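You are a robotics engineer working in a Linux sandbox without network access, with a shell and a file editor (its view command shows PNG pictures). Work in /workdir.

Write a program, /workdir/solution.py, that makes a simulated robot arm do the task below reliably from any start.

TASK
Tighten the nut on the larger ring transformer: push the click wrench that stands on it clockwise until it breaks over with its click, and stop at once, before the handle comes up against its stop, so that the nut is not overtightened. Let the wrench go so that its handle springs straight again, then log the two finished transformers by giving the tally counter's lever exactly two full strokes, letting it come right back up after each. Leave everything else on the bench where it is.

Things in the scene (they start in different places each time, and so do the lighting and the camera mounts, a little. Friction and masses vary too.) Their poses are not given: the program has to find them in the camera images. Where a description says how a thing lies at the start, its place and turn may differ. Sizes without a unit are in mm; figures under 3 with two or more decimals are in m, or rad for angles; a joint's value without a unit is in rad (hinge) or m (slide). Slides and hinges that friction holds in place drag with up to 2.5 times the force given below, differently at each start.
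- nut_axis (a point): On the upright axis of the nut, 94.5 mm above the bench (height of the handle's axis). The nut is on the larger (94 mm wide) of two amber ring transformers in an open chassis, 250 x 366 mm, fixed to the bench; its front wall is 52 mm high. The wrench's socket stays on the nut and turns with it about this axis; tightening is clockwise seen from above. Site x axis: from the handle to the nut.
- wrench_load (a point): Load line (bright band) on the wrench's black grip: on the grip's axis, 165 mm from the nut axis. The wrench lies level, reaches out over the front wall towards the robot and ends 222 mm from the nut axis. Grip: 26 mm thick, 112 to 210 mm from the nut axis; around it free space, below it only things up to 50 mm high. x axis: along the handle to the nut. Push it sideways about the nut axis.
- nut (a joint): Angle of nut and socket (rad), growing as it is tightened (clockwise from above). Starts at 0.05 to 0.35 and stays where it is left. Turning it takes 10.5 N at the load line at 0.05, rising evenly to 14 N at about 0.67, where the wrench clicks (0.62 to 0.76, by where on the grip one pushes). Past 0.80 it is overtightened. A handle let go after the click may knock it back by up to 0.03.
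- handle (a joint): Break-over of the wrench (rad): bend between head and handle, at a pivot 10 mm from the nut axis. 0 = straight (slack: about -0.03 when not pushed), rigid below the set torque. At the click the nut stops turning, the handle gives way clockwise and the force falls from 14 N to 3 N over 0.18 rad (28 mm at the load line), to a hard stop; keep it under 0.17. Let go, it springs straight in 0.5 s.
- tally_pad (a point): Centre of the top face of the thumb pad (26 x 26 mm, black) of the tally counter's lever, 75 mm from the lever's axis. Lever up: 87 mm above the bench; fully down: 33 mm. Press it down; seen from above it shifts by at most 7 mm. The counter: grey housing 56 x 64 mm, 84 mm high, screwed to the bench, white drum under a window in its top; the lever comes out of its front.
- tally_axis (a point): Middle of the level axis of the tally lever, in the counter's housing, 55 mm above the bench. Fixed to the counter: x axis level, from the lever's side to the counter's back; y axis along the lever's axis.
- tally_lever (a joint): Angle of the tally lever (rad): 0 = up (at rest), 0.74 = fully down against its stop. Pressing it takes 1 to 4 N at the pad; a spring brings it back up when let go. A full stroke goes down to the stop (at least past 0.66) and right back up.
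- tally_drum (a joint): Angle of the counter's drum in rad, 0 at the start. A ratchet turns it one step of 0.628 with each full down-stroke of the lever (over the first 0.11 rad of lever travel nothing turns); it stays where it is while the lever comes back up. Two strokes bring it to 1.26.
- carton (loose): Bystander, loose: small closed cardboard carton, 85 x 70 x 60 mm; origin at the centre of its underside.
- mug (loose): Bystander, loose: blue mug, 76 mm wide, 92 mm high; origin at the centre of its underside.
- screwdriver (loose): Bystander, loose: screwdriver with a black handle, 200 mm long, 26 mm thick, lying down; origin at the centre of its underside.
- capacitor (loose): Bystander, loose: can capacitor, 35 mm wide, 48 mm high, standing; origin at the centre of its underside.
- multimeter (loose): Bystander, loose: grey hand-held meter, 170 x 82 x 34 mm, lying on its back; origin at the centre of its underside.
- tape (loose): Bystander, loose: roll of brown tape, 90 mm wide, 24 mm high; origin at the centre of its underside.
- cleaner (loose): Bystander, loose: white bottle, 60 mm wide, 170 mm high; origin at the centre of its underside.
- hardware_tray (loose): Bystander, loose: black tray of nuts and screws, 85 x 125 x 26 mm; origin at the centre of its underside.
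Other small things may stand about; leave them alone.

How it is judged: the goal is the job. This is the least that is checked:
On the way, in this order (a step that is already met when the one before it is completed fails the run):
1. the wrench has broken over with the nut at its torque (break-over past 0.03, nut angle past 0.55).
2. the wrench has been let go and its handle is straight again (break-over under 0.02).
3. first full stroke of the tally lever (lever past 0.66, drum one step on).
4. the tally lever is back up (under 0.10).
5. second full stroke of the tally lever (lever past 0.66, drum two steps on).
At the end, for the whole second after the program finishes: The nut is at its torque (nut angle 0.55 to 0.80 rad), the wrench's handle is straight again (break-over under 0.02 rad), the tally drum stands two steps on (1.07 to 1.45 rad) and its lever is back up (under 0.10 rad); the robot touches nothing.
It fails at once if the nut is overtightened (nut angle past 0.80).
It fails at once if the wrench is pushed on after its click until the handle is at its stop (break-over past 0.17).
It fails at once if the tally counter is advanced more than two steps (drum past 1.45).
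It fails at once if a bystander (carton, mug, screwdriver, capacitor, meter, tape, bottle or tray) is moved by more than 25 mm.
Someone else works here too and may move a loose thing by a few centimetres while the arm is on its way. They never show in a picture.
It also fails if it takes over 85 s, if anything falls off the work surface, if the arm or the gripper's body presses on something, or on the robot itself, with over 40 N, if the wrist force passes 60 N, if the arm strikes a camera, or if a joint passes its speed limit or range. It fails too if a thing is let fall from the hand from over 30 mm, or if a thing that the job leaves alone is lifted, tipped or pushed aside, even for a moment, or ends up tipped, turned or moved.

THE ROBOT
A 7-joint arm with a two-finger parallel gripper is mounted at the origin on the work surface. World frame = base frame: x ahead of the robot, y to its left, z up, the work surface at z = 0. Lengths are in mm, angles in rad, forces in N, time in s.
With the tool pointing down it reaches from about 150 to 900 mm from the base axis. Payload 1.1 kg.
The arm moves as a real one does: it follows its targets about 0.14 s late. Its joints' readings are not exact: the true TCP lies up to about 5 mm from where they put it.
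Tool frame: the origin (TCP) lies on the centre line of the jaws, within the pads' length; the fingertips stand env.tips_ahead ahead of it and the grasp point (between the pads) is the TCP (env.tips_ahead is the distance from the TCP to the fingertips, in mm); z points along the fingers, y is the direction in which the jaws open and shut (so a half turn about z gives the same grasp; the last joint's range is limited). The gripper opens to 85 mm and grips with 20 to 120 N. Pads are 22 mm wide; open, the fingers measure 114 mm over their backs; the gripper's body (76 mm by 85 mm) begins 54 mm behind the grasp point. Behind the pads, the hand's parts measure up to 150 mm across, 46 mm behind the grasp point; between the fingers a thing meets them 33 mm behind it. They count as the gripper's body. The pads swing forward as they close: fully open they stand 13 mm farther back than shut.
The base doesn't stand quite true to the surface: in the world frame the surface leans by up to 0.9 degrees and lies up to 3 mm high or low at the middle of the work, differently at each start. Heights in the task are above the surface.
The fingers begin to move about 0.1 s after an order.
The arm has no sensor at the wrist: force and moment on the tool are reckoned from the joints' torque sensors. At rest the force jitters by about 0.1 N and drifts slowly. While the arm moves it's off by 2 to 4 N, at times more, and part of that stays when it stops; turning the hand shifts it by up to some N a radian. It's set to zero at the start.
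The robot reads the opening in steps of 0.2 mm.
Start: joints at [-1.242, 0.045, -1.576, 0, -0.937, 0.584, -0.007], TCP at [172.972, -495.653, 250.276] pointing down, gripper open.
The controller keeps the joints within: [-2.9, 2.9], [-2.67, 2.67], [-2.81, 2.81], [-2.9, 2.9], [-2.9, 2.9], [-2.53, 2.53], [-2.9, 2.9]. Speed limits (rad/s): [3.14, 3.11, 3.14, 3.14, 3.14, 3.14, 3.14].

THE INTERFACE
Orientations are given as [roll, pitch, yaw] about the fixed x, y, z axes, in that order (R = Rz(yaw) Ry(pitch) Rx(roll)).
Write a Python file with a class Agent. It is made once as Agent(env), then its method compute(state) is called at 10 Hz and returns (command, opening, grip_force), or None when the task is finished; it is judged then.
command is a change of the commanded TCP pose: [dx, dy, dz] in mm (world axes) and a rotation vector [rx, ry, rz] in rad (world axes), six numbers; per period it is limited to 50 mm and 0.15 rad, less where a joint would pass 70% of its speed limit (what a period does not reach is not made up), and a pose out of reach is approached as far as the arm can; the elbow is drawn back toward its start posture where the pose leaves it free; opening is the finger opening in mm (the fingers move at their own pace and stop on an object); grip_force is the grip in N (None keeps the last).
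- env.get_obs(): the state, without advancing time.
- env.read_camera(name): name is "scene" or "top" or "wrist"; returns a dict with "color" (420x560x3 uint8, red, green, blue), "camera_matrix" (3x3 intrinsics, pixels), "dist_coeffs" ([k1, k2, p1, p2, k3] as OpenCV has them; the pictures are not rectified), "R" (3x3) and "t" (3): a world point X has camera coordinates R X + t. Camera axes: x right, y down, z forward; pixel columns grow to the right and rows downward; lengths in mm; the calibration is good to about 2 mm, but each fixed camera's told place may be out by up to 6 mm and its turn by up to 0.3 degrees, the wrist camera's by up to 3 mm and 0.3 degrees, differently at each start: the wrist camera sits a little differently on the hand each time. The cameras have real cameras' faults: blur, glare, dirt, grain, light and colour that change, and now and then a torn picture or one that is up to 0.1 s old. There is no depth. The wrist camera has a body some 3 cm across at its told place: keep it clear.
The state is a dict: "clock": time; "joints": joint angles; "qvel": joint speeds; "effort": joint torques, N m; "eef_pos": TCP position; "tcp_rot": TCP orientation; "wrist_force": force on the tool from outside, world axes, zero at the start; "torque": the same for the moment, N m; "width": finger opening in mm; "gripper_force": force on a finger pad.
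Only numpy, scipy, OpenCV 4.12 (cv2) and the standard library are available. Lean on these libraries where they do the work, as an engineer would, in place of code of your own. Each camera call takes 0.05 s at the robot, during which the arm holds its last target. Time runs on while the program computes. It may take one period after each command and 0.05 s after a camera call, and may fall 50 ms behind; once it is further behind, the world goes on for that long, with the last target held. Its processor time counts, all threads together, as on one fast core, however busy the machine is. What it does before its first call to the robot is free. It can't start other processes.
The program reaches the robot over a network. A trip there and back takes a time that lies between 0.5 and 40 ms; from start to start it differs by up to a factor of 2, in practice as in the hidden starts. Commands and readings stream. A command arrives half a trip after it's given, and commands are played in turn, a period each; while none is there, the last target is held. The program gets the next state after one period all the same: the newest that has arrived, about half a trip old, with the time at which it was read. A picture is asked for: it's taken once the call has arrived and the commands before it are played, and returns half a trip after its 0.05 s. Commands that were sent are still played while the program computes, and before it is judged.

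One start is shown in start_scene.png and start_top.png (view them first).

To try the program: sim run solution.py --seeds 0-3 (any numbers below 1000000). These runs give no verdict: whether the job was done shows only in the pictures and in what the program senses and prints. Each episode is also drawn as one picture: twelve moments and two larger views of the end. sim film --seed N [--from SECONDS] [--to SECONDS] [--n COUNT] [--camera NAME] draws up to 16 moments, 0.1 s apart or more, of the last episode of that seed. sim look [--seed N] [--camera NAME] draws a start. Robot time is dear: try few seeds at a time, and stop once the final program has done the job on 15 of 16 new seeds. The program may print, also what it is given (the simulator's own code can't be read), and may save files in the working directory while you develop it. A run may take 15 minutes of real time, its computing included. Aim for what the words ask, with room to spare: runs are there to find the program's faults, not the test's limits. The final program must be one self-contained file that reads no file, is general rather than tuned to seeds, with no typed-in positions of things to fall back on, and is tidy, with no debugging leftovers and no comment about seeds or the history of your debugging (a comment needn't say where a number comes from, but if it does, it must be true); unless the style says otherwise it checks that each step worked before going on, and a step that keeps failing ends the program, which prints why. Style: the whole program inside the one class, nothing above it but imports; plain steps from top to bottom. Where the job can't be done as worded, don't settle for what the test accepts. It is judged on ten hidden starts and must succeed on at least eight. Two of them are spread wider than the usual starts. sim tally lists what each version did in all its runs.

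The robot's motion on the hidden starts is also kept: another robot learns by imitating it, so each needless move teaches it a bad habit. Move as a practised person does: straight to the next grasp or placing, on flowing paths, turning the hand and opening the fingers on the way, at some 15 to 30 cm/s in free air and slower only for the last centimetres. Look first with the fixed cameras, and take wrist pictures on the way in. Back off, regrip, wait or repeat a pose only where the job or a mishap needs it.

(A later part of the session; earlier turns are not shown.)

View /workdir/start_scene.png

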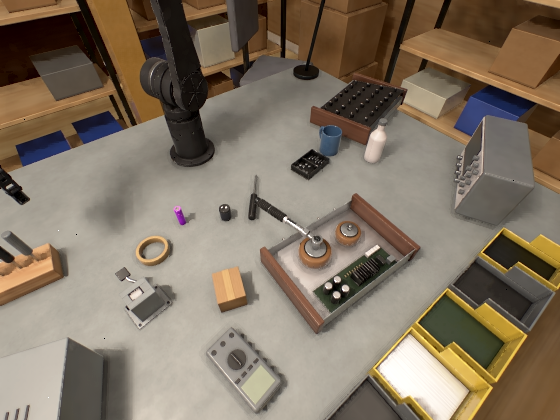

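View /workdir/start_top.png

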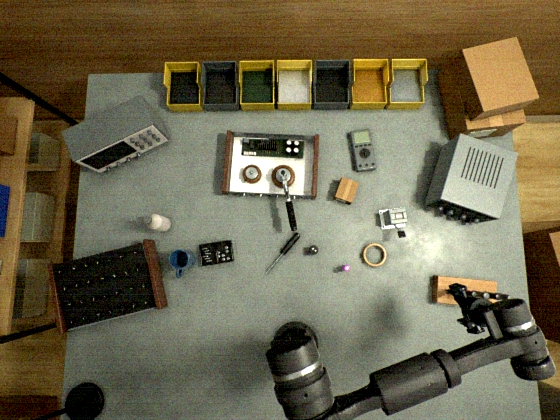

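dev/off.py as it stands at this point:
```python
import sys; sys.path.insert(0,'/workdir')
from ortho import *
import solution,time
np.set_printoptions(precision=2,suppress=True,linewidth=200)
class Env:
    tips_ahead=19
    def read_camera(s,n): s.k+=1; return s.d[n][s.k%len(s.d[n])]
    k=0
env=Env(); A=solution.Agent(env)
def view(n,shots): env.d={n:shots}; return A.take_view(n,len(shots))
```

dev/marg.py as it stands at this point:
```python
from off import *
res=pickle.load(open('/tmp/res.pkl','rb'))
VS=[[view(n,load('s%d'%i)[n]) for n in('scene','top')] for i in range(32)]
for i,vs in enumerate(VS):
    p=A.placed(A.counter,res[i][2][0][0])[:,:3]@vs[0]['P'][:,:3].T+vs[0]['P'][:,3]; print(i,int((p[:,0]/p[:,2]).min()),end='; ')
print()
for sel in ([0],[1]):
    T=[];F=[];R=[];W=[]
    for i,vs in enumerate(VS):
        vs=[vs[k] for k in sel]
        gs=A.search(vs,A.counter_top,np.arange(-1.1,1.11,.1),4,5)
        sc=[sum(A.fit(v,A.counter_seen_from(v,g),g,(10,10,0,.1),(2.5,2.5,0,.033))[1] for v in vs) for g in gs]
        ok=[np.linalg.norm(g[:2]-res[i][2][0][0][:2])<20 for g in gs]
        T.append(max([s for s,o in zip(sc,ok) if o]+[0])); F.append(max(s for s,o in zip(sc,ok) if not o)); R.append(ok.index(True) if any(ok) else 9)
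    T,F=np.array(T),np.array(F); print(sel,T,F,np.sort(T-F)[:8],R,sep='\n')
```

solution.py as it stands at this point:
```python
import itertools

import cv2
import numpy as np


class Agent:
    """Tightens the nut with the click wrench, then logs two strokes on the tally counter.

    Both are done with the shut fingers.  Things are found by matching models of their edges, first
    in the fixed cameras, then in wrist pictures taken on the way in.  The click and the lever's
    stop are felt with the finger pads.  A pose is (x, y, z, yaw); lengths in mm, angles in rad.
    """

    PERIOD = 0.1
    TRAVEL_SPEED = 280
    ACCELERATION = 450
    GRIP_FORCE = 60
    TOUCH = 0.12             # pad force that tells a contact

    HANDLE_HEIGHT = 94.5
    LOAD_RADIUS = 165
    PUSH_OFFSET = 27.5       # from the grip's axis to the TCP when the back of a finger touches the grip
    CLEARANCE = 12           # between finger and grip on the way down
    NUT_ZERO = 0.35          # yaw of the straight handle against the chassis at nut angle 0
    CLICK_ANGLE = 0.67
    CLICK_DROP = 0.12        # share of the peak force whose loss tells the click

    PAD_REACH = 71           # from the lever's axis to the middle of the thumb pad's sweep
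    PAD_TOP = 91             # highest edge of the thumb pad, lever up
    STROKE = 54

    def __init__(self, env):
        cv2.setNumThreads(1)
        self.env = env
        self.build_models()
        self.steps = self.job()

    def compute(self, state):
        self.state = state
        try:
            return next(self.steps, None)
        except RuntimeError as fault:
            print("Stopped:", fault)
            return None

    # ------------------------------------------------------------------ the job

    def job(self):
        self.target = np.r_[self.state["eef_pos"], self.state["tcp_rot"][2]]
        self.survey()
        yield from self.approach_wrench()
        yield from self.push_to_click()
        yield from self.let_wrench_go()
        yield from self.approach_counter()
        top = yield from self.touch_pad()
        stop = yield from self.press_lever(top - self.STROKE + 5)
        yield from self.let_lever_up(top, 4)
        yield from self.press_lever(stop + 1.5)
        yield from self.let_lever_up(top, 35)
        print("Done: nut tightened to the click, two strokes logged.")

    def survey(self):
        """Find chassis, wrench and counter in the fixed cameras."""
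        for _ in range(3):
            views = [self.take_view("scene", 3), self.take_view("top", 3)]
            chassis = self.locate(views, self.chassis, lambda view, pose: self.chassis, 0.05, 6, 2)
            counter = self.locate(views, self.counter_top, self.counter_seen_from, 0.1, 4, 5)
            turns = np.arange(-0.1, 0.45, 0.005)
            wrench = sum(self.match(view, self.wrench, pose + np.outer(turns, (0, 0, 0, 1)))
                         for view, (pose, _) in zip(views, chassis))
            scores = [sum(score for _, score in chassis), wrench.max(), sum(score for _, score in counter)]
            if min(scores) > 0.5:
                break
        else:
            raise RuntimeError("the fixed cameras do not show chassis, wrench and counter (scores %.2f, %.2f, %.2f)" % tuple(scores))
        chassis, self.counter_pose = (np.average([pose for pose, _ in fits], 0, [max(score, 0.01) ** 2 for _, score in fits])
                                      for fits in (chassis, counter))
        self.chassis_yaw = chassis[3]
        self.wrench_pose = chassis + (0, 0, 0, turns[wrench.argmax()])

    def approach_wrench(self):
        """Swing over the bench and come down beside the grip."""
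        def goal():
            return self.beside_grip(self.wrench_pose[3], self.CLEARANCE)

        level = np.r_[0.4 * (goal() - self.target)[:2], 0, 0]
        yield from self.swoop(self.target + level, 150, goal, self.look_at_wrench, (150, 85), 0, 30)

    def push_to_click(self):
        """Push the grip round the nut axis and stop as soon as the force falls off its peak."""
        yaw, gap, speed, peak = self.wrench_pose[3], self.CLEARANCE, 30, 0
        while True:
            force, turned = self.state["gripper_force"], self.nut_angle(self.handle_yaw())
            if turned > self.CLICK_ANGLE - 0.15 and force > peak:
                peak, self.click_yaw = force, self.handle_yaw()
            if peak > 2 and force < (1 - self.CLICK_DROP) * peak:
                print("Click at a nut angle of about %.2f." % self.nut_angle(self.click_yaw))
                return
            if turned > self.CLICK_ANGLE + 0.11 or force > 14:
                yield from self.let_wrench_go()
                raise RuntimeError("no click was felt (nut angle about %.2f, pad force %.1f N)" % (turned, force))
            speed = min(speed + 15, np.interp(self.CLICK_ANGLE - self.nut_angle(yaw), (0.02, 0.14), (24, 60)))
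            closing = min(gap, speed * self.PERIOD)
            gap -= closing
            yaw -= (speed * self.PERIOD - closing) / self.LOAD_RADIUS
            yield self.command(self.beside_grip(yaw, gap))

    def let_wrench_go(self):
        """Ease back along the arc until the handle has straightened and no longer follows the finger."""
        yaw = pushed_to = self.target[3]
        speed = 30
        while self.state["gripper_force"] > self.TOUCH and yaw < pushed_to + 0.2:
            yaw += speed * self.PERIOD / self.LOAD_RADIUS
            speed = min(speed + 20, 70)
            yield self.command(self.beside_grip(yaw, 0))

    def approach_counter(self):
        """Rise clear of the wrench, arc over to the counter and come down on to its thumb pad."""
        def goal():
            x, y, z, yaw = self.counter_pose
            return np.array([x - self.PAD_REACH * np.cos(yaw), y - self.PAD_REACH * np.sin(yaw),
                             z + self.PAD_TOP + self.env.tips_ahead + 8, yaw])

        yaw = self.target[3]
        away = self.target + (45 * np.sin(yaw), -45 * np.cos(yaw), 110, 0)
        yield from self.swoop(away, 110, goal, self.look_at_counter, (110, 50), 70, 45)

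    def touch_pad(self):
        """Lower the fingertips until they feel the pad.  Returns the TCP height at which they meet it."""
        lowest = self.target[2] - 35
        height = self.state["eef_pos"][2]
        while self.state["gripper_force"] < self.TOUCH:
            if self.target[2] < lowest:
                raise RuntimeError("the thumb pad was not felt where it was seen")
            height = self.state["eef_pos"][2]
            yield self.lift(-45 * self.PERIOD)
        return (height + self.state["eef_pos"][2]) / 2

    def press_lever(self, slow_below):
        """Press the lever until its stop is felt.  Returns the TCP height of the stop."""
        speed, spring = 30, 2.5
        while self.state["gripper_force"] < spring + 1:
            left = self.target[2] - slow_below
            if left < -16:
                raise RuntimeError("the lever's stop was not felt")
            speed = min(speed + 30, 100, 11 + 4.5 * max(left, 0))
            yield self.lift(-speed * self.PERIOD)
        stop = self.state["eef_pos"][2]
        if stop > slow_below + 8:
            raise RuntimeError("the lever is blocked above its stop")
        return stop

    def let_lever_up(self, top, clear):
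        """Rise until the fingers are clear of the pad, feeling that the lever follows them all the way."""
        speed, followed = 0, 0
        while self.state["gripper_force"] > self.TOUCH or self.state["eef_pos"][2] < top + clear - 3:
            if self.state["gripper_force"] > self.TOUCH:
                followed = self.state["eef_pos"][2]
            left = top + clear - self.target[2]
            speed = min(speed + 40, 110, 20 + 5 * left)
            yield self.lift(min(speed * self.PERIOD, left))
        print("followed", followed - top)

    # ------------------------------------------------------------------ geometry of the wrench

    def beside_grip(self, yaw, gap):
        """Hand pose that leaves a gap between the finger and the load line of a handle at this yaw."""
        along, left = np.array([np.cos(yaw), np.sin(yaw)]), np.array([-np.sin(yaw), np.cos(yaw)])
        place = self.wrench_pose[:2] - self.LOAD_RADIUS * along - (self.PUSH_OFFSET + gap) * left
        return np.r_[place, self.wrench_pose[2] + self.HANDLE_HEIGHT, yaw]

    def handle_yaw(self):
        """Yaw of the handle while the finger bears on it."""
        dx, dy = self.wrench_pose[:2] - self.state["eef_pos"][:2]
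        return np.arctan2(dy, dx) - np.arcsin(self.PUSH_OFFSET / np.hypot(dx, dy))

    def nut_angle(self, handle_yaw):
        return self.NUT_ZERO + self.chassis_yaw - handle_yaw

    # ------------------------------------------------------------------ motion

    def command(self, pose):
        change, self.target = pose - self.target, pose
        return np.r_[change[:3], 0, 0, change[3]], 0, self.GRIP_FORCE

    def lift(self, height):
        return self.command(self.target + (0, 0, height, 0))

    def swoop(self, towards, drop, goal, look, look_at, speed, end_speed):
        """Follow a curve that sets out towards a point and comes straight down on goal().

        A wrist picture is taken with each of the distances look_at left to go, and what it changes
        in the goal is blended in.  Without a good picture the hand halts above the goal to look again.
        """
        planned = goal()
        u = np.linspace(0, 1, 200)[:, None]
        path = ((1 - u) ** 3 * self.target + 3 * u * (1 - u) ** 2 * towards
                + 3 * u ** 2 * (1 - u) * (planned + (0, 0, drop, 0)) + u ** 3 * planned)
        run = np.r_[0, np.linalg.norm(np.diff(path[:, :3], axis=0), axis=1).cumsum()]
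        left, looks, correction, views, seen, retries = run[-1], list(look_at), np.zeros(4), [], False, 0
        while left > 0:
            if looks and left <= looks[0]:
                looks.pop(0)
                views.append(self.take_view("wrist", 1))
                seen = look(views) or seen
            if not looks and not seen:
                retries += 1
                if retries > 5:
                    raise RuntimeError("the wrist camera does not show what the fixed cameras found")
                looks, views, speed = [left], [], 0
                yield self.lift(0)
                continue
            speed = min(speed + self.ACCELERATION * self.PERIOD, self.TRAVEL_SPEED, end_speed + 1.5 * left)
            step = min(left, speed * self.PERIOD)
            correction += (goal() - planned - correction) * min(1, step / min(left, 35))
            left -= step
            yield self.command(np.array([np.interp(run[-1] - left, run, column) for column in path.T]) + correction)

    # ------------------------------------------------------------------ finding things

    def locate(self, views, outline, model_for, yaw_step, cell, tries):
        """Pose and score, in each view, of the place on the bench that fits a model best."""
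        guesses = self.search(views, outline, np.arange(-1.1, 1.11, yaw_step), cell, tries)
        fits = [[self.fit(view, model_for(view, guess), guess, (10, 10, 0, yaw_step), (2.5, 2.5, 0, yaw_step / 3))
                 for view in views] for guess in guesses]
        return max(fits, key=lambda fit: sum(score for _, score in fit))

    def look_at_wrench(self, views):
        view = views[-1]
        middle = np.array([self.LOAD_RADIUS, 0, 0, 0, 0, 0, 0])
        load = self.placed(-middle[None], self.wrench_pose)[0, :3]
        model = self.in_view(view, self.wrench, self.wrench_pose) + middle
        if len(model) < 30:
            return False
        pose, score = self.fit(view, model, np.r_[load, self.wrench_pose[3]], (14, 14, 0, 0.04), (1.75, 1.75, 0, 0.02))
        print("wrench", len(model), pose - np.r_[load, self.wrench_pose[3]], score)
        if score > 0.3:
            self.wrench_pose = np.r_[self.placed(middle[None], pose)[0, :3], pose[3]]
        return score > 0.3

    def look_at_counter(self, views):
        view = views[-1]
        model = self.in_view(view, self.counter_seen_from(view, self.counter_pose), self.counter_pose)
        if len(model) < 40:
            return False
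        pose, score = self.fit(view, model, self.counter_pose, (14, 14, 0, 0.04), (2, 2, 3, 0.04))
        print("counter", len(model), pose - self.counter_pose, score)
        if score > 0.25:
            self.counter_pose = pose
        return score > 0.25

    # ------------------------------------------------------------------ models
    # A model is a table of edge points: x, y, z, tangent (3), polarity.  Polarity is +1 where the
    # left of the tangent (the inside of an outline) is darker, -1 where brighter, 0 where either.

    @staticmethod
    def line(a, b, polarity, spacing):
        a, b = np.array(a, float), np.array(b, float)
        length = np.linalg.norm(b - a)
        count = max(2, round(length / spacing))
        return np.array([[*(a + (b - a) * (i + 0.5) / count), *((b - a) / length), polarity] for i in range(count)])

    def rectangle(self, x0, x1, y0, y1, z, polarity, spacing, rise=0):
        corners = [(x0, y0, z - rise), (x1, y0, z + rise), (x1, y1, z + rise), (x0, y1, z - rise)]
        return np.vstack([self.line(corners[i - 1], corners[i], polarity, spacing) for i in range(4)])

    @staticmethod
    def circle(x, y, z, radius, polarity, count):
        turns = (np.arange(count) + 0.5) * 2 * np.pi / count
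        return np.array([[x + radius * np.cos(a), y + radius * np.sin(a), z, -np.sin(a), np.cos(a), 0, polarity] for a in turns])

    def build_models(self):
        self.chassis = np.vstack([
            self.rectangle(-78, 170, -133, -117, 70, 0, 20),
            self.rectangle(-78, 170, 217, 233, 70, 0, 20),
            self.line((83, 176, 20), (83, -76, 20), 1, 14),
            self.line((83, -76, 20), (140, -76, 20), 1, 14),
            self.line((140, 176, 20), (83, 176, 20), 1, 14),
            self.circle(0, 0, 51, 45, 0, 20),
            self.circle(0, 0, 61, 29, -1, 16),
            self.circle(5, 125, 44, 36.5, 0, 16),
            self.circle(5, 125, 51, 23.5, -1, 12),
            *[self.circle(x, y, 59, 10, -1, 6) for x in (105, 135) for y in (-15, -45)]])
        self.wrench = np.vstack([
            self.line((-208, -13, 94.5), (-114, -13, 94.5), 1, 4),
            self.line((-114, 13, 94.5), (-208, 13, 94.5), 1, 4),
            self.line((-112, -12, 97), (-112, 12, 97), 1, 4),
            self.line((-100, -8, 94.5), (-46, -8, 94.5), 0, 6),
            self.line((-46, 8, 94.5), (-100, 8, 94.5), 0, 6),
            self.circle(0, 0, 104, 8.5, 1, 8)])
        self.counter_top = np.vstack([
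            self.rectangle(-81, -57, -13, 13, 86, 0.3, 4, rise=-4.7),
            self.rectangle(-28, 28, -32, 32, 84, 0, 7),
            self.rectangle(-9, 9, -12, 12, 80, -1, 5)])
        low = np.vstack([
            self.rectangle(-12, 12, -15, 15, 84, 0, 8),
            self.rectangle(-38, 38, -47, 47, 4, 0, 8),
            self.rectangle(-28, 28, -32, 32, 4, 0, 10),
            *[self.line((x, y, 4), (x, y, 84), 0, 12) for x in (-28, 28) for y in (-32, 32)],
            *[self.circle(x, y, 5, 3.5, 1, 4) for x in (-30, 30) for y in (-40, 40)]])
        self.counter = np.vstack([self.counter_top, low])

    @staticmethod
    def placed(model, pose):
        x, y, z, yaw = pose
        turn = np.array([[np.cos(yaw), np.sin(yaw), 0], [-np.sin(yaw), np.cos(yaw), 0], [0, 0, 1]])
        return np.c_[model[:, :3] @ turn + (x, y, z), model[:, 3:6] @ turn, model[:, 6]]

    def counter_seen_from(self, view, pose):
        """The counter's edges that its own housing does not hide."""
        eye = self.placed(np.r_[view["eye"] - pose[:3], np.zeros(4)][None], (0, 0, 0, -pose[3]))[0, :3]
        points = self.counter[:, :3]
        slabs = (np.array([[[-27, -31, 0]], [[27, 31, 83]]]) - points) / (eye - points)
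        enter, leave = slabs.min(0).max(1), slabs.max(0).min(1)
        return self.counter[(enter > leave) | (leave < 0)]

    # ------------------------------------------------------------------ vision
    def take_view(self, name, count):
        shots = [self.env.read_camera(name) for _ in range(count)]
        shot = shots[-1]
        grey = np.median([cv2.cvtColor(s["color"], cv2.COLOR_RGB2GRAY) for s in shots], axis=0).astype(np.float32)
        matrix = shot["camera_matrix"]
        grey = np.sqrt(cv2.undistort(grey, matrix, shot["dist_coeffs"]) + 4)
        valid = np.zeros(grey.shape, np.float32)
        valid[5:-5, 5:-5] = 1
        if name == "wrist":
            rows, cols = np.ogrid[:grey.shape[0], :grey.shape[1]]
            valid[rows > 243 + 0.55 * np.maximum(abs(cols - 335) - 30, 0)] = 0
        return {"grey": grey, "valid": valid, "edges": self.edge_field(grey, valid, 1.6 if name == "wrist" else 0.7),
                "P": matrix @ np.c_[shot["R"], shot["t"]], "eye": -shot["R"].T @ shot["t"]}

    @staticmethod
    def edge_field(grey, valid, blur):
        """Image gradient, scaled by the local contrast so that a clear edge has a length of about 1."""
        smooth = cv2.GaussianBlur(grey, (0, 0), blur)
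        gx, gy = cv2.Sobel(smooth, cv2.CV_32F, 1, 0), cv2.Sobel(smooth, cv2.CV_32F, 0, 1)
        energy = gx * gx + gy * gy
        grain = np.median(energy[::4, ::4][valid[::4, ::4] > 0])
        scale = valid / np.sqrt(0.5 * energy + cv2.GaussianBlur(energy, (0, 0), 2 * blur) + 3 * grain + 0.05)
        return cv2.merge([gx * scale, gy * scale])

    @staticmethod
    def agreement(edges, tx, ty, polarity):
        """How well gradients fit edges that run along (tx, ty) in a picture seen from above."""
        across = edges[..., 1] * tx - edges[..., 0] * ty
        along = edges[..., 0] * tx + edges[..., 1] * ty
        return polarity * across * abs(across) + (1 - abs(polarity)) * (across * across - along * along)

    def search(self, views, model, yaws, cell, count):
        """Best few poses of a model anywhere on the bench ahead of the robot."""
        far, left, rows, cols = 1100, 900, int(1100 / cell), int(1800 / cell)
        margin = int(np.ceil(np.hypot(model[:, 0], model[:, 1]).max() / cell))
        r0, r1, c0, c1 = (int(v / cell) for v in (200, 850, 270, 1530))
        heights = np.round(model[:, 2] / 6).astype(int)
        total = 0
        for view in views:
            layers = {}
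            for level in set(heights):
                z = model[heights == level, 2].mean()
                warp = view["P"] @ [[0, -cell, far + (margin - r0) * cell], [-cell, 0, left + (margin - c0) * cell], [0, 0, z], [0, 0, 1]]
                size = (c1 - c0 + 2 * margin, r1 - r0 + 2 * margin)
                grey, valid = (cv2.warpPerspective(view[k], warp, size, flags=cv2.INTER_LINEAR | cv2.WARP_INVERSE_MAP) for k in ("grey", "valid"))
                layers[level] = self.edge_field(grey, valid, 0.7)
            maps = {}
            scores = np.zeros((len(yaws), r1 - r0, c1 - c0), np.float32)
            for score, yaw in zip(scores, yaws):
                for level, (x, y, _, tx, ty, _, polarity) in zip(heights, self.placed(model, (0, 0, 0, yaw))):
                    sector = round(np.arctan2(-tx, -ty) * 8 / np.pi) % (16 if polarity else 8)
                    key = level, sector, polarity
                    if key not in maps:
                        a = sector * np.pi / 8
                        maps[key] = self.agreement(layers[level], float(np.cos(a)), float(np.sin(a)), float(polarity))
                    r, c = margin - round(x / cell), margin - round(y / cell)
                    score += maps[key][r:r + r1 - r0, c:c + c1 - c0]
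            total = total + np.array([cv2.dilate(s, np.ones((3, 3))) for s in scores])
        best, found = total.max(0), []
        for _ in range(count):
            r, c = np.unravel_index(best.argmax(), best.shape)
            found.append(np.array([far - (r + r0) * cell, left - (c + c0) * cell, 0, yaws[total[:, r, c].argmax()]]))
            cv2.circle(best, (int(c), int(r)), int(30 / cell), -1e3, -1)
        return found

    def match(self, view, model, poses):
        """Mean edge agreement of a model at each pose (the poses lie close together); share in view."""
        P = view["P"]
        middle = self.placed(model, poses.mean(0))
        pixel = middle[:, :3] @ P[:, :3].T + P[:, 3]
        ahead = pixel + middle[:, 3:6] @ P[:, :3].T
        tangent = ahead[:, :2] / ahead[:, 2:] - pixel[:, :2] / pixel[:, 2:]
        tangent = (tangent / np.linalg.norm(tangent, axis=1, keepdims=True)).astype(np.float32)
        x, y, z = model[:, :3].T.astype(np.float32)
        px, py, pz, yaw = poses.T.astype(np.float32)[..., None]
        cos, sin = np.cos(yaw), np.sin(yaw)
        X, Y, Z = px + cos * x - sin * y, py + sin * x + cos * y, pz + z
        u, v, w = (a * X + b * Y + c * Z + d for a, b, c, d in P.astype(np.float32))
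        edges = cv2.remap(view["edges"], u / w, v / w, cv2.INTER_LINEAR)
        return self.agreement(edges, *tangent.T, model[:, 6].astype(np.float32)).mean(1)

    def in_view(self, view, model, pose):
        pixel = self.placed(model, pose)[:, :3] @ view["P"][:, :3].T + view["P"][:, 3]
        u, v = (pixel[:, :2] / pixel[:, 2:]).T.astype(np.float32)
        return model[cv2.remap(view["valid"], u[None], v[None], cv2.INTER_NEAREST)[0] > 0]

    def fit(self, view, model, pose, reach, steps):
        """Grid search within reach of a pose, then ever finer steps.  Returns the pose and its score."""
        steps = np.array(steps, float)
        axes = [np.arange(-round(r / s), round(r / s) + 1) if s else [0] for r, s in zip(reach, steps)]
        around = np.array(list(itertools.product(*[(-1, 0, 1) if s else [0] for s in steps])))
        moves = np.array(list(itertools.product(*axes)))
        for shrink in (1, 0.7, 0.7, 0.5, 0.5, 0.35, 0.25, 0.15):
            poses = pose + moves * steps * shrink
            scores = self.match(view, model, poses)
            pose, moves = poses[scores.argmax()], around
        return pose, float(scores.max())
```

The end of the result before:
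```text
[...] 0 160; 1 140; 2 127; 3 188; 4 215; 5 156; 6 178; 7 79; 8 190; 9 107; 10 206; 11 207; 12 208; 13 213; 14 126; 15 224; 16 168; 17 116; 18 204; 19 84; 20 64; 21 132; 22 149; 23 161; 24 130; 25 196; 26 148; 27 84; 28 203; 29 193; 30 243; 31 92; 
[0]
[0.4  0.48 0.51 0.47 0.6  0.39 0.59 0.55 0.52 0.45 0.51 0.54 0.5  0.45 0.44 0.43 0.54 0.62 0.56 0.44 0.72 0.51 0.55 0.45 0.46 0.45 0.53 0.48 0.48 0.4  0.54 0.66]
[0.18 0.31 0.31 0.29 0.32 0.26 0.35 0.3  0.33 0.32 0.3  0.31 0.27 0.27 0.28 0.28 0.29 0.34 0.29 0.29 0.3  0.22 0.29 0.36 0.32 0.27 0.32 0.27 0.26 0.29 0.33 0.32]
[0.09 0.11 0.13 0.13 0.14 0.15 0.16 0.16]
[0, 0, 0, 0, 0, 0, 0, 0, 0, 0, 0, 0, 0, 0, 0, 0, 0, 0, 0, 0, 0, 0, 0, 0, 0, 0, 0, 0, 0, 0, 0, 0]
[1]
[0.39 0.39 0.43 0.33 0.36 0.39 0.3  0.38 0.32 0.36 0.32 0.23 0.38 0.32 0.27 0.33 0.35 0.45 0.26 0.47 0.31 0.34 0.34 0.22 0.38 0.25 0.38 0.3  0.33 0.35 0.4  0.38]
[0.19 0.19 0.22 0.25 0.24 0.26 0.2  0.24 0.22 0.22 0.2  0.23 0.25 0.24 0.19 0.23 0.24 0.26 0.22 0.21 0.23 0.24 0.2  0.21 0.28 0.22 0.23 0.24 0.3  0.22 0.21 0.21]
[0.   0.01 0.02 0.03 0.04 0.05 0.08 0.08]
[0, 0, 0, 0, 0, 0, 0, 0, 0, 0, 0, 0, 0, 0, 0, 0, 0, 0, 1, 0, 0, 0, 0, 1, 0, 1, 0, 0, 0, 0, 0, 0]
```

```bash
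cd /workdir; cat > solution.py <<'E'
import itertools

import cv2
import numpy as np


class Agent:
    """Tightens the nut with the click wrench, then logs two strokes on the tally counter.

    Both are done with the fingers shut.  Things are found by matching models of their edges, first
    in the fixed cameras, then in wrist pictures taken on the way in.  The click and the lever's
    stop are felt with the finger pads, whose reading is about half the force on the fingertips.
    A pose is (x, y, z, yaw).  Lengths are in mm, angles in rad, forces in N.
    """

    PERIOD = 0.1
    TRAVEL_SPEED = 280
    ACCELERATION = 450
    GRIP_FORCE = 60
    TOUCH = 0.12         # pad reading that tells a contact
    JAMMED = 12          # pad reading that neither wrench nor lever should give

    HANDLE_HEIGHT = 94.5
    LOAD_RADIUS = 165
    PUSH_OFFSET = 32     # from the grip's axis to the TCP when the back of a finger touches the grip
    CLEARANCE = 10       # between finger and grip on the way down
    NUT_ZERO = 0.35      # yaw of the straight handle against the chassis at nut angle 0
    CLICK_ANGLE = 0.67
    CLICK_DROP = 0.14    # share of the peak force whose loss tells the click

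    PAD_REACH = 71       # from the lever's axis to the middle of the thumb pad's sweep
    PAD_TOP = 91         # height of the thumb pad's upper edge, lever up
    STROKE = 55

    def __init__(self, env):
        cv2.setNumThreads(1)
        self.env = env
        self.build_models()
        self.steps = self.job()

    def compute(self, state):
        self.state = state
        self.force, self.height = state["gripper_force"], state["eef_pos"][2]
        return next(self.steps, None)

    # ------------------------------------------------------------------ the job

    def job(self):
        self.target = np.r_[self.state["eef_pos"], self.state["tcp_rot"][2]]
        try:
            self.survey()
            yield from self.approach_wrench()
            click_yaw = yield from self.push_to_click()
            yield from self.let_wrench_go(click_yaw)
            yield from self.approach_counter()
            top = yield from self.touch_pad()
            stop = yield from self.press_lever(top - self.STROKE, 4)
            yield from self.let_lever_up(top, 5)
            yield from self.press_lever(stop, 0.5)
            yield from self.let_lever_up(top, 35)
            print("Done: the wrench clicked at a nut angle of about %.2f; two strokes logged." % self.nut_angle(click_yaw))
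        except RuntimeError as fault:
            print("Stopped:", fault)
            if self.force > self.TOUCH:
                for _ in range(10):
                    yield self.lift(8)

    def survey(self):
        """Find chassis, wrench and counter in the fixed cameras."""
        turns = np.arange(-0.1, 0.45, 0.005)
        for _ in range(3):
            views = [self.take_view("scene", 3), self.take_view("top", 3)]
            chassis = self.locate(views, self.chassis, lambda view, pose: self.chassis, yaw_step=0.05, cell=6, tries=2)
            counter = self.locate(views, self.counter_top, self.counter_seen_from, yaw_step=0.1, cell=4, tries=5)
            wrench = sum(self.match(view, self.wrench, pose + np.outer(turns, (0, 0, 0, 1)))
                         for view, (pose, _) in zip(views, chassis))
            scores = sum(score for _, score in chassis), wrench.max(), sum(score for _, score in counter)
            if min(scores) > 0.4:
                break
        else:
            raise RuntimeError("chassis, wrench and counter are not all found (scores %.2f, %.2f, %.2f)" % scores)
        chassis_pose = self.merge(chassis)
        self.chassis_yaw = chassis_pose[3]
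        self.wrench_pose = chassis_pose + (0, 0, 0, turns[wrench.argmax()])
        self.counter_pose = self.merge(counter)

    def approach_wrench(self):
        """Swing over the bench and come down beside the grip."""
        def hand_for(pose):
            return self.beside_grip(pose, pose[3], self.CLEARANCE)

        ahead = self.target + 0.4 * (hand_for(self.wrench_pose) - self.target) * (1, 1, 0, 0)
        self.wrench_pose = yield from self.swoop("wrench", self.wrench_pose, self.sight_wrench, hand_for, ahead,
                                                 drop=150, looks=(135, 80, 48), speeds=(0, 35))

    def push_to_click(self):
        """Push the grip round the nut axis until the force falls off its peak.  Returns the handle's yaw there."""
        yaw, gap, speed, peak = self.wrench_pose[3], self.CLEARANCE, 30, 0
        while True:
            turned = self.nut_angle(self.handle_yaw())
            if turned > self.CLICK_ANGLE - 0.17 and self.force > peak:
                peak, click_yaw = self.force, self.handle_yaw()
            if peak > 2 and 0.3 * peak < self.force < (1 - self.CLICK_DROP) * peak:
                return click_yaw
            if turned > self.CLICK_ANGLE + 0.11 or self.force > self.JAMMED:
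                fault = "no click was felt (nut angle about %.2f, pad reading %.1f N)" % (turned, self.force)
                yield from self.ease_back()
                raise RuntimeError(fault)
            speed = min(speed + 15, np.interp(self.CLICK_ANGLE - self.nut_angle(yaw), (0, 0.12), (24, 60)))
            closing = min(gap, speed * self.PERIOD)
            gap -= closing
            yaw -= (speed * self.PERIOD - closing) / self.LOAD_RADIUS
            yield self.command(self.beside_grip(self.wrench_pose, yaw, gap))

    def let_wrench_go(self, click_yaw):
        """The handle is straight if it follows the retreating finger back to where it clicked."""
        yield from self.ease_back()
        if self.force > self.TOUCH:
            raise RuntimeError("the finger does not come free of the wrench")
        if self.handle_yaw() < click_yaw - 0.02:
            raise RuntimeError("the handle did not spring straight")

    def ease_back(self):
        """Retreat along the arc until the finger is free of the grip."""
        yaw = pushed_to = self.target[3]
        speed = 30
        while self.force > self.TOUCH and yaw < pushed_to + 0.4:
            yaw += speed * self.PERIOD / self.LOAD_RADIUS
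            speed = min(speed + 20, 70)
            yield self.command(self.beside_grip(self.wrench_pose, yaw, 0))

    def approach_counter(self):
        """Rise clear of the wrench, arc over to the counter and come down to just above its thumb pad."""
        def hand_for(pose):
            x, y, z, yaw = pose
            return np.array([x - self.PAD_REACH * np.cos(yaw), y - self.PAD_REACH * np.sin(yaw),
                             z + self.PAD_TOP + self.env.tips_ahead + 10, yaw])

        yaw = self.target[3]
        away = self.target + (45 * np.sin(yaw), -45 * np.cos(yaw), 110, 0)
        self.counter_pose = yield from self.swoop("counter", self.counter_pose, self.sight_counter, hand_for, away,
                                                  drop=110, looks=(105, 52, 25), speeds=(70, 45))

    def touch_pad(self):
        """Lower the fingertips until they feel the pad.  Returns the TCP height at which they meet it."""
        lowest, free = self.target[2] - 40, self.height
        while self.force < self.TOUCH:
            if self.target[2] < lowest:
                raise RuntimeError("the thumb pad is not felt where it was seen")
            free = self.height
            yield self.lift(-45 * self.PERIOD)
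        return (free + self.height) / 2

    def press_lever(self, expected, margin):
        """Press down, slowly from a margin above the expected stop, until the stop is felt.  Returns its height."""
        speed, spring = 30, 0
        while True:
            if self.height > expected + 10:
                spring = max(spring, self.force)
            elif self.force > spring + 1.5:
                return self.height
            if self.force > self.JAMMED:
                raise RuntimeError("the lever is blocked above its stop")
            if self.target[2] < expected - 12:
                raise RuntimeError("the lever's stop is not felt")
            speed = min(speed + 30, 100, 11 + 4.5 * max(self.target[2] - expected - margin, 0))
            yield self.lift(-speed * self.PERIOD)

    def let_lever_up(self, top, clear):
        """Rise clear of the pad, feeling that the lever follows the fingers to the top."""
        speed, parted = 0, None
        for _ in range(40):
            if self.force > self.TOUCH:
                parted = None
            elif parted is None:
                parted = self.height
            if parted is not None and self.height > top + clear - 3:
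                break
            left = top + clear - self.target[2]
            speed = min(speed + 40, 110, 20 + 5 * left)
            yield self.lift(min(speed * self.PERIOD, left) if self.height < top + clear - 3 else 1)
        else:
            raise RuntimeError("the fingers do not come free of the lever")
        if parted < top - 5:
            yield from self.feel_lever_up(top, clear)

    def feel_lever_up(self, top, clear):
        """For a lever that lagged behind the fingers: dip slowly to where its pad should now be, and rise again."""
        for _ in range(3):
            while self.force < self.TOUCH and self.height > top - 5:
                yield self.lift(-np.clip(0.3 * (self.target[2] - top), 1, 8))
            felt = self.force > self.TOUCH
            for step in [(top + clear - self.target[2]) / 5] * 5 + [0] * 3:
                yield self.lift(step)
            if felt:
                return
        raise RuntimeError("the lever does not come back up")

    # ------------------------------------------------------------------ geometry of the wrench

    def beside_grip(self, wrench_pose, yaw, gap):
        """Hand pose that leaves a gap between the finger and the load line of a handle at this yaw."""
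        along, left = np.array([np.cos(yaw), np.sin(yaw)]), np.array([-np.sin(yaw), np.cos(yaw)])
        place = wrench_pose[:2] - self.LOAD_RADIUS * along - (self.PUSH_OFFSET + gap) * left
        return np.r_[place, self.HANDLE_HEIGHT, yaw]

    def handle_yaw(self):
        """Yaw of the handle while the finger bears on it."""
        dx, dy = self.wrench_pose[:2] - self.state["eef_pos"][:2]
        return np.arctan2(dy, dx) - np.arcsin(self.PUSH_OFFSET / np.hypot(dx, dy))

    def nut_angle(self, handle_yaw):
        return self.NUT_ZERO + self.chassis_yaw - handle_yaw

    # ------------------------------------------------------------------ motion

    def command(self, pose):
        change, self.target = pose - self.target, pose
        return np.r_[change[:3], 0, 0, change[3]], 0, self.GRIP_FORCE

    def lift(self, height):
        return self.command(self.target + (0, 0, height, 0))

    def swoop(self, name, pose, sight, hand_for, towards, drop, looks, speeds):
        """Follow a curve that sets out towards a point and comes straight down on hand_for(pose of a thing).

        looks holds three distances left to go: for a first wrist picture, for a second, and for a halt
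        if no two pictures agree by then (one may be torn or old).  Returns the thing's pose as last seen.
        """
        planned = hand_for(pose)
        u = np.linspace(0, 1, 200)[:, None]
        path = ((1 - u) ** 3 * self.target + 3 * u * (1 - u) ** 2 * towards
                + 3 * u ** 2 * (1 - u) * (planned + (0, 0, drop, 0)) + u ** 3 * planned)
        run = np.r_[0, np.linalg.norm(np.diff(path[:, :3], axis=0), axis=1).cumsum()]
        (next_look, second_look, halt), (speed, end_speed) = looks, speeds
        left, correction, surveyed, sightings, pictures = run[-1], np.zeros(4), pose, [], 0
        while left > 0:
            if self.force > self.JAMMED / 2:
                raise RuntimeError("the fingers met something on the way to the " + name)
            if halt and left <= next_look:
                next_look, pictures = second_look, pictures + 1
                if pictures > 12:
                    raise RuntimeError("the wrist camera does not show the %s where it was found" % name)
                seen = sight(self.take_view("wrist", 1), pose)
                if seen is not None:
                    alike = [old for old in sightings if np.linalg.norm((hand_for(old) - hand_for(seen))[:2]) < 4]
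                    sightings.append(seen)
                    if alike:
                        pose, halt = 0.65 * seen + 0.35 * alike[-1], 0
                    else:
                        pose = np.mean([surveyed, *sightings], axis=0)
            speed = min(speed + self.ACCELERATION * self.PERIOD, self.TRAVEL_SPEED, end_speed + 1.5 * left)
            step = left if left < 1.4 * speed * self.PERIOD else speed * self.PERIOD
            step = np.clip(left - halt, 0, step)
            correction += (hand_for(pose) - planned - correction) * max(0.4, step / left)
            left -= step
            speed = step / self.PERIOD
            yield self.command(np.array([np.interp(run[-1] - left, run, column) for column in path.T]) + correction)
        return pose

    # ------------------------------------------------------------------ finding things

    def locate(self, views, outline, model_for, yaw_step, cell, tries):
        """Pose and score, in each view, of the place on the bench that fits a model best."""
        guesses = self.search(views, outline, np.arange(-1.1, 1.11, yaw_step), cell, tries)
        fits = [[self.fit(view, model_for(view, guess), guess, (10, 10, 0, yaw_step), (2.5, 2.5, 0, yaw_step / 3))
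                 for view in views] for guess in guesses]
        return max(fits, key=lambda fit: sum(score for _, score in fit))

    @staticmethod
    def merge(fits):
        """Mean of the poses found in several views, the clearer view counting for more."""
        return np.average([pose for pose, _ in fits], axis=0, weights=[max(score, 0.01) ** 2 for _, score in fits])

    def sight_wrench(self, view, pose):
        """The wrench's pose in a wrist picture, or None.  It is fitted about its load line."""
        model = self.in_view(view, self.wrench, pose)
        if len(model) < 30:
            return None
        model[:, 0] += self.LOAD_RADIUS
        load = pose - self.LOAD_RADIUS * np.array([np.cos(pose[3]), np.sin(pose[3]), 0, 0])
        load, score = self.fit(view, model, load, (16, 16, 0, 0.04), (2, 1.75, 0, 0.02))
        return load + self.LOAD_RADIUS * np.array([np.cos(load[3]), np.sin(load[3]), 0, 0]) if score > 0.25 else None

    def sight_counter(self, view, pose):
        """The counter's pose in a wrist picture, or None."""
        model = self.in_view(view, self.counter_seen_from(view, pose), pose)
        if len(model) < 40:
            return None
        pose, score = self.fit(view, model, pose * (1, 1, 0, 1), (16, 16, 0, 0.04), (2, 2, 2, 0.04))
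        return pose if score > 0.22 else None

    # ------------------------------------------------------------------ edge models
    # A model is a table of edge points: x, y, z, tangent (3), polarity.  Polarity is +1 where the left
    # of the tangent (the inside of an outline) is darker, -1 where it is brighter, 0 where it may be either.

    def build_models(self):
        # Origin on the bench under the nut; x from the front wall to the back.
        self.chassis = np.vstack([
            self.rectangle(-78, 170, -133, -117, 70, 0, 20),          # wooden cheeks
            self.rectangle(-78, 170, 217, 233, 70, 0, 20),
            self.line((140, 176, 20), (83, 176, 20), 1, 14),          # circuit board
            self.line((83, 176, 20), (83, -76, 20), 1, 14),
            self.line((83, -76, 20), (140, -76, 20), 1, 14),
            self.circle(0, 0, 51, 45, 0, 20),                         # large ring and its washer
            self.circle(0, 0, 61, 29, -1, 16),
            self.circle(5, 125, 44, 36.5, 0, 16),                     # small ring and its washer
            self.circle(5, 125, 51, 23.5, -1, 12),
            *[self.circle(x, y, 59, 10, -1, 6) for x in (105, 135) for y in (-15, -45)]])  # cans on the board
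        # Origin on the bench under the nut; x from the handle to the nut.
        z = self.HANDLE_HEIGHT
        self.wrench = np.vstack([
            self.line((-208, -13, z), (-114, -13, z), 1, 4),          # grip
            self.line((-112, -12, z + 2.5), (-112, 12, z + 2.5), 1, 4),
            self.line((-114, 13, z), (-208, 13, z), 1, 4),
            self.line((-100, -8, z), (-46, -8, z), 0, 6),             # shaft
            self.line((-46, 8, z), (-100, 8, z), 0, 6),
            self.circle(0, 0, 104, 8.5, 1, 8)])                       # dark button on the head
        # Origin on the bench under the middle of the housing; x from the lever's side to the back.
        self.counter_top = np.vstack([
            self.rectangle(-81, -57, -13, 13, 86, 0.3, 4, rise=-4.7),  # thumb pad: black, but it may glare
            self.rectangle(-28, 28, -32, 32, 84, 0, 7),               # top of the housing
            self.rectangle(-9, 9, -12, 12, 80, -1, 5)])               # drum
        self.counter = np.vstack([
            self.counter_top,
            self.rectangle(-12, 12, -15, 15, 84, 0, 8),               # window
            self.rectangle(-38, 38, -47, 47, 4, 0, 8),                # base plate
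            self.rectangle(-28, 28, -32, 32, 4, 0, 10),               # foot and corners of the housing
            *[self.line((x, y, 4), (x, y, 84), 0, 12) for x in (-28, 28) for y in (-32, 32)],
            *[self.circle(x, y, 5, 3.5, 1, 4) for x in (-30, 30) for y in (-40, 40)]])  # screws

    @staticmethod
    def line(start, end, polarity, spacing):
        span = np.subtract(end, start)
        length = np.linalg.norm(span)
        count = max(2, round(length / spacing))
        return np.array([[*(start + span * (i + 0.5) / count), *(span / length), polarity] for i in range(count)])

    def rectangle(self, x0, x1, y0, y1, z, polarity, spacing, rise=0):
        corners = [(x0, y0, z - rise), (x1, y0, z + rise), (x1, y1, z + rise), (x0, y1, z - rise)]
        return np.vstack([self.line(corners[i - 1], corners[i], polarity, spacing) for i in range(4)])

    @staticmethod
    def circle(x, y, z, radius, polarity, count):
        return np.array([[x + radius * np.cos(a), y + radius * np.sin(a), z, -np.sin(a), np.cos(a), 0, polarity]
                         for a in (np.arange(count) + 0.5) * 2 * np.pi / count])

    @staticmethod
    def turn(yaw):
        return cv2.Rodrigues(np.array([0.0, 0.0, yaw]))[0]

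    def placed(self, model, pose):
        turn = self.turn(pose[3])
        return np.c_[model[:, :3] @ turn.T + pose[:3], model[:, 3:6] @ turn.T, model[:, 6]]

    def counter_seen_from(self, view, pose):
        """The counter's edge points that its own housing does not hide."""
        eye = self.turn(-pose[3]) @ (view["eye"] - pose[:3])
        points = self.counter[:, :3]
        slabs = (np.array([[[-27, -31, 0]], [[27, 31, 83]]]) - points) / (eye - points)
        enter, leave = slabs.min(0).max(1), slabs.max(0).min(1)
        return self.counter[(enter > leave) | (leave < 0) | (points[:, 2] >= 80)]

    # ------------------------------------------------------------------ matching models to pictures

    def take_view(self, name, count):
        """Undistorted grey picture (the median of several), its edges and its projection."""
        shots = [self.env.read_camera(name) for _ in range(count)]
        matrix, distortion, R, t = (shots[-1][key] for key in ("camera_matrix", "dist_coeffs", "R", "t"))
        grey = np.median([cv2.cvtColor(shot["color"], cv2.COLOR_RGB2GRAY) for shot in shots], axis=0)
        grey = np.sqrt(cv2.undistort(grey.astype(np.float32), matrix, distortion) + 4)
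        valid = np.zeros(grey.shape, np.float32)
        valid[5:-5, 5:-5] = 1
        if name == "wrist":
            rows, cols = np.ogrid[:grey.shape[0], :grey.shape[1]]
            valid[rows > 243 + 0.55 * np.maximum(abs(cols - 335) - 30, 0)] = 0  # the shut hand
        edges = self.edge_field(grey, valid, 1.6 if name == "wrist" else 0.7)
        return {"grey": grey, "valid": valid, "edges": edges, "P": matrix @ np.c_[R, t], "eye": -R.T @ t}

    @staticmethod
    def edge_field(grey, valid, blur):
        """Image gradient, scaled by the local contrast so that a clear edge has a length of about 1."""
        smooth = cv2.GaussianBlur(grey, (0, 0), blur)
        gx, gy = cv2.Sobel(smooth, cv2.CV_32F, 1, 0), cv2.Sobel(smooth, cv2.CV_32F, 0, 1)
        energy = gx * gx + gy * gy
        grain = np.median(energy[::4, ::4][valid[::4, ::4] > 0])
        scale = valid / np.sqrt(0.5 * energy + cv2.GaussianBlur(energy, (0, 0), 2 * blur) + 3 * grain + 0.05)
        return cv2.merge([gx * scale, gy * scale])

    @staticmethod
    def agreement(edges, tx, ty, polarity):
        """How well gradients fit edges that run along (tx, ty) in the picture."""
        across = edges[..., 1] * tx - edges[..., 0] * ty
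        along = edges[..., 0] * tx + edges[..., 1] * ty
        return polarity * across * abs(across) + (1 - abs(polarity)) * (across * across - along * along)

    @staticmethod
    def pixels(view, points):
        projected = points @ view["P"][:, :3].T + view["P"][:, 3]
        return (projected[:, :2] / projected[:, 2:]).astype(np.float32)

    def in_view(self, view, model, pose):
        where = self.pixels(view, self.placed(model, pose)[:, :3])
        return model[cv2.remap(view["valid"], where[None], None, cv2.INTER_NEAREST)[0] > 0]

    def search(self, views, model, yaws, cell, count):
        """The best few poses of a model within the arm's reach ahead of it.

        Each picture is redrawn as a plan, with x up and y to the left, at each height that the model
        has edges at; the plans' agreement with the edge points is then summed for every place and yaw.
        """
        near, far, side = 200, 900, 660
        rows, cols = (far - near) // cell, 2 * side // cell
        margin = int(np.ceil(np.hypot(model[:, 0], model[:, 1]).max() / cell))
        size = (cols + 2 * margin, rows + 2 * margin)
        levels = np.round(model[:, 2] / 6).astype(int)
        total = 0
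        for view in views:
            plans, maps = {}, {}
            for level in set(levels):
                z = model[levels == level, 2].mean()
                warp = view["P"] @ [[0, -cell, far + margin * cell], [-cell, 0, side + margin * cell], [0, 0, z], [0, 0, 1]]
                grey, valid = (cv2.warpPerspective(view[key], warp, size, flags=cv2.INTER_LINEAR | cv2.WARP_INVERSE_MAP)
                               for key in ("grey", "valid"))
                plans[level] = self.edge_field(grey, valid, 0.7)
            scores = np.zeros((len(yaws), rows, cols), np.float32)
            for score, yaw in zip(scores, yaws):
                for level, (x, y, _, tx, ty, _, polarity) in zip(levels, self.placed(model, (0, 0, 0, yaw)).tolist()):
                    sector = round(np.arctan2(-tx, -ty) * 8 / np.pi) % (16 if polarity else 8)
                    if (level, sector, polarity) not in maps:
                        angle = np.float32(sector * np.pi / 8)
                        maps[level, sector, polarity] = self.agreement(plans[level], np.cos(angle), np.sin(angle), polarity)
                    row, col = margin - round(x / cell), margin - round(y / cell)
                    score += maps[level, sector, polarity][row:row + rows, col:col + cols]
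            # The cameras disagree by some mm, so each one's score is spread by a cell.
            total = total + np.array([cv2.dilate(score, np.ones((3, 3))) for score in scores])
        best, found = total.max(0), []
        for _ in range(count):
            row, col = np.unravel_index(best.argmax(), best.shape)
            found.append(np.array([far - row * cell, side - col * cell, 0, yaws[total[:, row, col].argmax()]]))
            cv2.circle(best, (int(col), int(row)), 30 // cell, -1e3, -1)
        return found

    def match(self, view, model, poses):
        """Mean edge agreement of a model at each of several poses that lie close together."""
        middle = self.placed(model, poses.mean(0))
        tangent = self.pixels(view, middle[:, :3] + middle[:, 3:6]) - self.pixels(view, middle[:, :3])
        tangent /= np.linalg.norm(tangent, axis=1, keepdims=True) + 1e-6
        x, y, z, *_, polarity = model.T.astype(np.float32)
        px, py, pz, yaw = poses.T.astype(np.float32)[..., None]
        cos, sin = np.cos(yaw), np.sin(yaw)
        X, Y, Z = px + cos * x - sin * y, py + sin * x + cos * y, pz + z
        u, v, w = (a * X + b * Y + c * Z + d for a, b, c, d in view["P"].astype(np.float32))
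        edges = cv2.remap(view["edges"], u / w, v / w, cv2.INTER_LINEAR)
        return self.agreement(edges, *tangent.T, polarity).mean(1)

    def fit(self, view, model, pose, reach, steps):
        """Grid search within reach of a pose, then ever finer steps.  Returns the pose and its score."""
        grid = [range(-round(r / step), round(r / step) + 1) if step else [0] for r, step in zip(reach, steps)]
        moves = np.array(list(itertools.product(*grid)))
        around = np.array(list(itertools.product(*[(-1, 0, 1) if step else [0] for step in steps])))
        for shrink in (1, 0.7, 0.7, 0.5, 0.5, 0.35, 0.25, 0.15):
            poses = pose + moves * steps * shrink
            scores = self.match(view, model, poses)
            pose, moves = poses[scores.argmax()], around
        return pose, float(scores.max())
E
cd dev; cat > sv.py <<'E'
from off import *
res=pickle.load(open('/tmp/res.pkl','rb'))
for i in range(32):
    env.d=load('s%d'%i); t=time.process_time(); A.survey()
    print(i,A.wrench_pose,'nut %.2f'%(A.nut_angle(A.wrench_pose[3])+.03),A.counter_pose,A.counter_pose-res[i][2][0][0],'%.2f'%(time.process_time()-t))
E
OMP_NUM_THREADS=1 python3 sv.py
cat >> wrap.txt <<'E'
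    def fit(s,view,model,pose,reach,steps):
        p,sc=super().fit(view,model,pose,reach,steps)
        if reach[0]>12: print('  sight n=%d'%len(model),p.round(2),'moved',(p-pose).round(2),'%.2f'%sc)
        return p,sc
E
```

```text
0 [609.72 144.99   0.    -0.42] nut 0.30 [ 540.44 -303.89    0.      0.02] [ 0.74  0.31  0.   -0.02] 0.78
1 [571.04 269.52   0.     0.33] nut 0.14 [ 402.08 -257.      0.      0.35] [-3.92  3.6   0.   -0.  ] 0.65
2 [571.95  54.19   0.    -0.4 ] nut 0.22 [ 468.55 -338.07    0.     -0.5 ] [ 1.05 -0.87  0.   -0.  ] 0.65
3 [665.07  69.52   0.     0.55] nut 0.07 [ 478.78 -176.52    0.      0.07] [-0.42 -1.82  0.   -0.01] 0.76
4 [602.44 131.19   0.    -0.19] nut 0.25 [ 490.77 -121.65    0.     -0.02] [ 1.57 -0.45  0.    0.  ] 0.67
5 [640.68  53.81   0.     0.35] nut 0.05 [ 491.24 -291.11    0.     -0.33] [-3.66  1.79  0.   -0.01] 0.69
6 [623.33  13.89   0.    -0.05] nut 0.35 [ 580.35 -262.78    0.      0.07] [-0.15 -0.28  0.   -0.  ] 0.69
7 [654.74  96.34   0.    -0.13] nut 0.13 [ 489.77 -445.96    0.      0.33] [-0.53 -0.26  0.    0.  ] 0.67
8 [642.17 244.19   0.     0.03] nut 0.32 [ 478.29 -203.92    0.     -0.33] [-2.91 -1.02  0.    0.  ] 0.65
9 [600.9  224.57   0.     0.5 ] nut 0.27 [ 551.22 -418.69    0.     -0.65] [2.72 0.21 0.   0.01] 0.66
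10 [542.16 194.66   0.    -0.21] nut 0.21 [ 479.77 -114.51    0.      0.03] [-1.33 -0.71  0.   -0.  ] 0.65
11 [660.84 160.51   0.     0.32] nut 0.10 [479.93 -81.     0.     0.47] [-1.37  1.    0.   -0.01] 0.65
12 [589.8   83.69   0.     0.31] nut 0.21 [ 631.94 -176.35    0.      0.07] [-0.86  1.85  0.   -0.01] 0.65
13 [575.24 225.25   0.     0.39] nut 0.20 [ 554.33 -120.06    0.      0.25] [ 3.13  1.94  0.   -0.  ] 0.65
14 [613.65  31.19   0.     0.39] nut 0.25 [ 496.64 -356.41    0.     -0.01] [ 0.64 -1.21  0.   -0.01] 0.65
15 [567.97 138.42   0.    -0.19] nut 0.22 [504.1  -58.62   0.     0.12] [-2.2   1.08  0.   -0.01] 0.65
16 [607.92 100.56   0.     0.15] nut 0.24 [ 619.61 -292.12    0.     -0.05] [-2.09 -3.52  0.    0.  ] 0.64
17 [676.24 167.61   0.     0.27] nut 0.11 [ 581.27 -399.43    0.      0.24] [-5.73  1.67  0.    0.  ] 0.66
18 [593.25 122.     0.     0.37] nut 0.07 [ 521.71 -146.58    0.      0.27] [-0.79 -0.08  0.   -0.  ] 0.67
19 [609.72 216.36   0.     0.06] nut 0.14 [ 486.24 -447.95    0.     -0.24] [3.14 2.75 0.   0.01] 0.67
20 [565.48 155.31   0.    -0.08] nut 0.18 [ 480.3  -476.94    0.     -0.27] [ 0.5  -1.84  0.   -0.  ] 0.65
21 [691.41 134.74   0.     0.22] nut 0.24 [ 451.59 -311.93    0.     -0.28] [3.59 1.47 0.   0.01] 0.69
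22 [574.8  102.04   0.     0.41] nut 0.19 [ 530.71 -307.26    0.     -0.04] [-0.19 -0.96  0.    0.01] 0.66
23 [549.58 162.92   0.    -0.15] nut 0.25 [ 505.83 -245.89    0.      0.14] [ 1.63 -1.59  0.    0.01] 0.73
24 [619.27  94.98   0.     0.2 ] nut 0.13 [ 512.3  -322.79    0.      0.08] [-3.9   2.71  0.    0.01] 0.66
25 [582.5  212.84   0.     0.02] nut 0.13 [ 514.72 -198.15    0.     -0.18] [-1.28  0.55  0.    0.  ] 0.67
26 [664.69 220.79   0.     0.39] nut 0.30 [ 568.14 -311.1     0.      0.14] [-3.86  0.1   0.   -0.  ] 0.65
27 [657.61 238.52   0.     0.35] nut 0.33 [ 491.32 -458.94    0.     -0.7 ] [-1.68 -3.54  0.   -0.01] 0.66
28 [624.61 167.6    0.    -0.2 ] nut 0.08 [ 544.26 -151.35    0.      0.45] [ 1.06 -2.15  0.   -0.02] 0.66
29 [663.34  97.07   0.     0.01] nut 0.11 [ 503.41 -149.26    0.      0.3 ] [-0.79 -0.16  0.   -0.  ] 0.67
30 [588.24 115.33   0.     0.07] nut 0.29 [ 664.99 -109.94    0.      0.4 ] [-4.31 -1.34  0.   -0.  ] 0.67
31 [662.13 130.81   0.     0.11] nut 0.25 [ 489.82 -419.72    0.      0.32] [ 1.52  1.68  0.   -0.  ] 0.67
```

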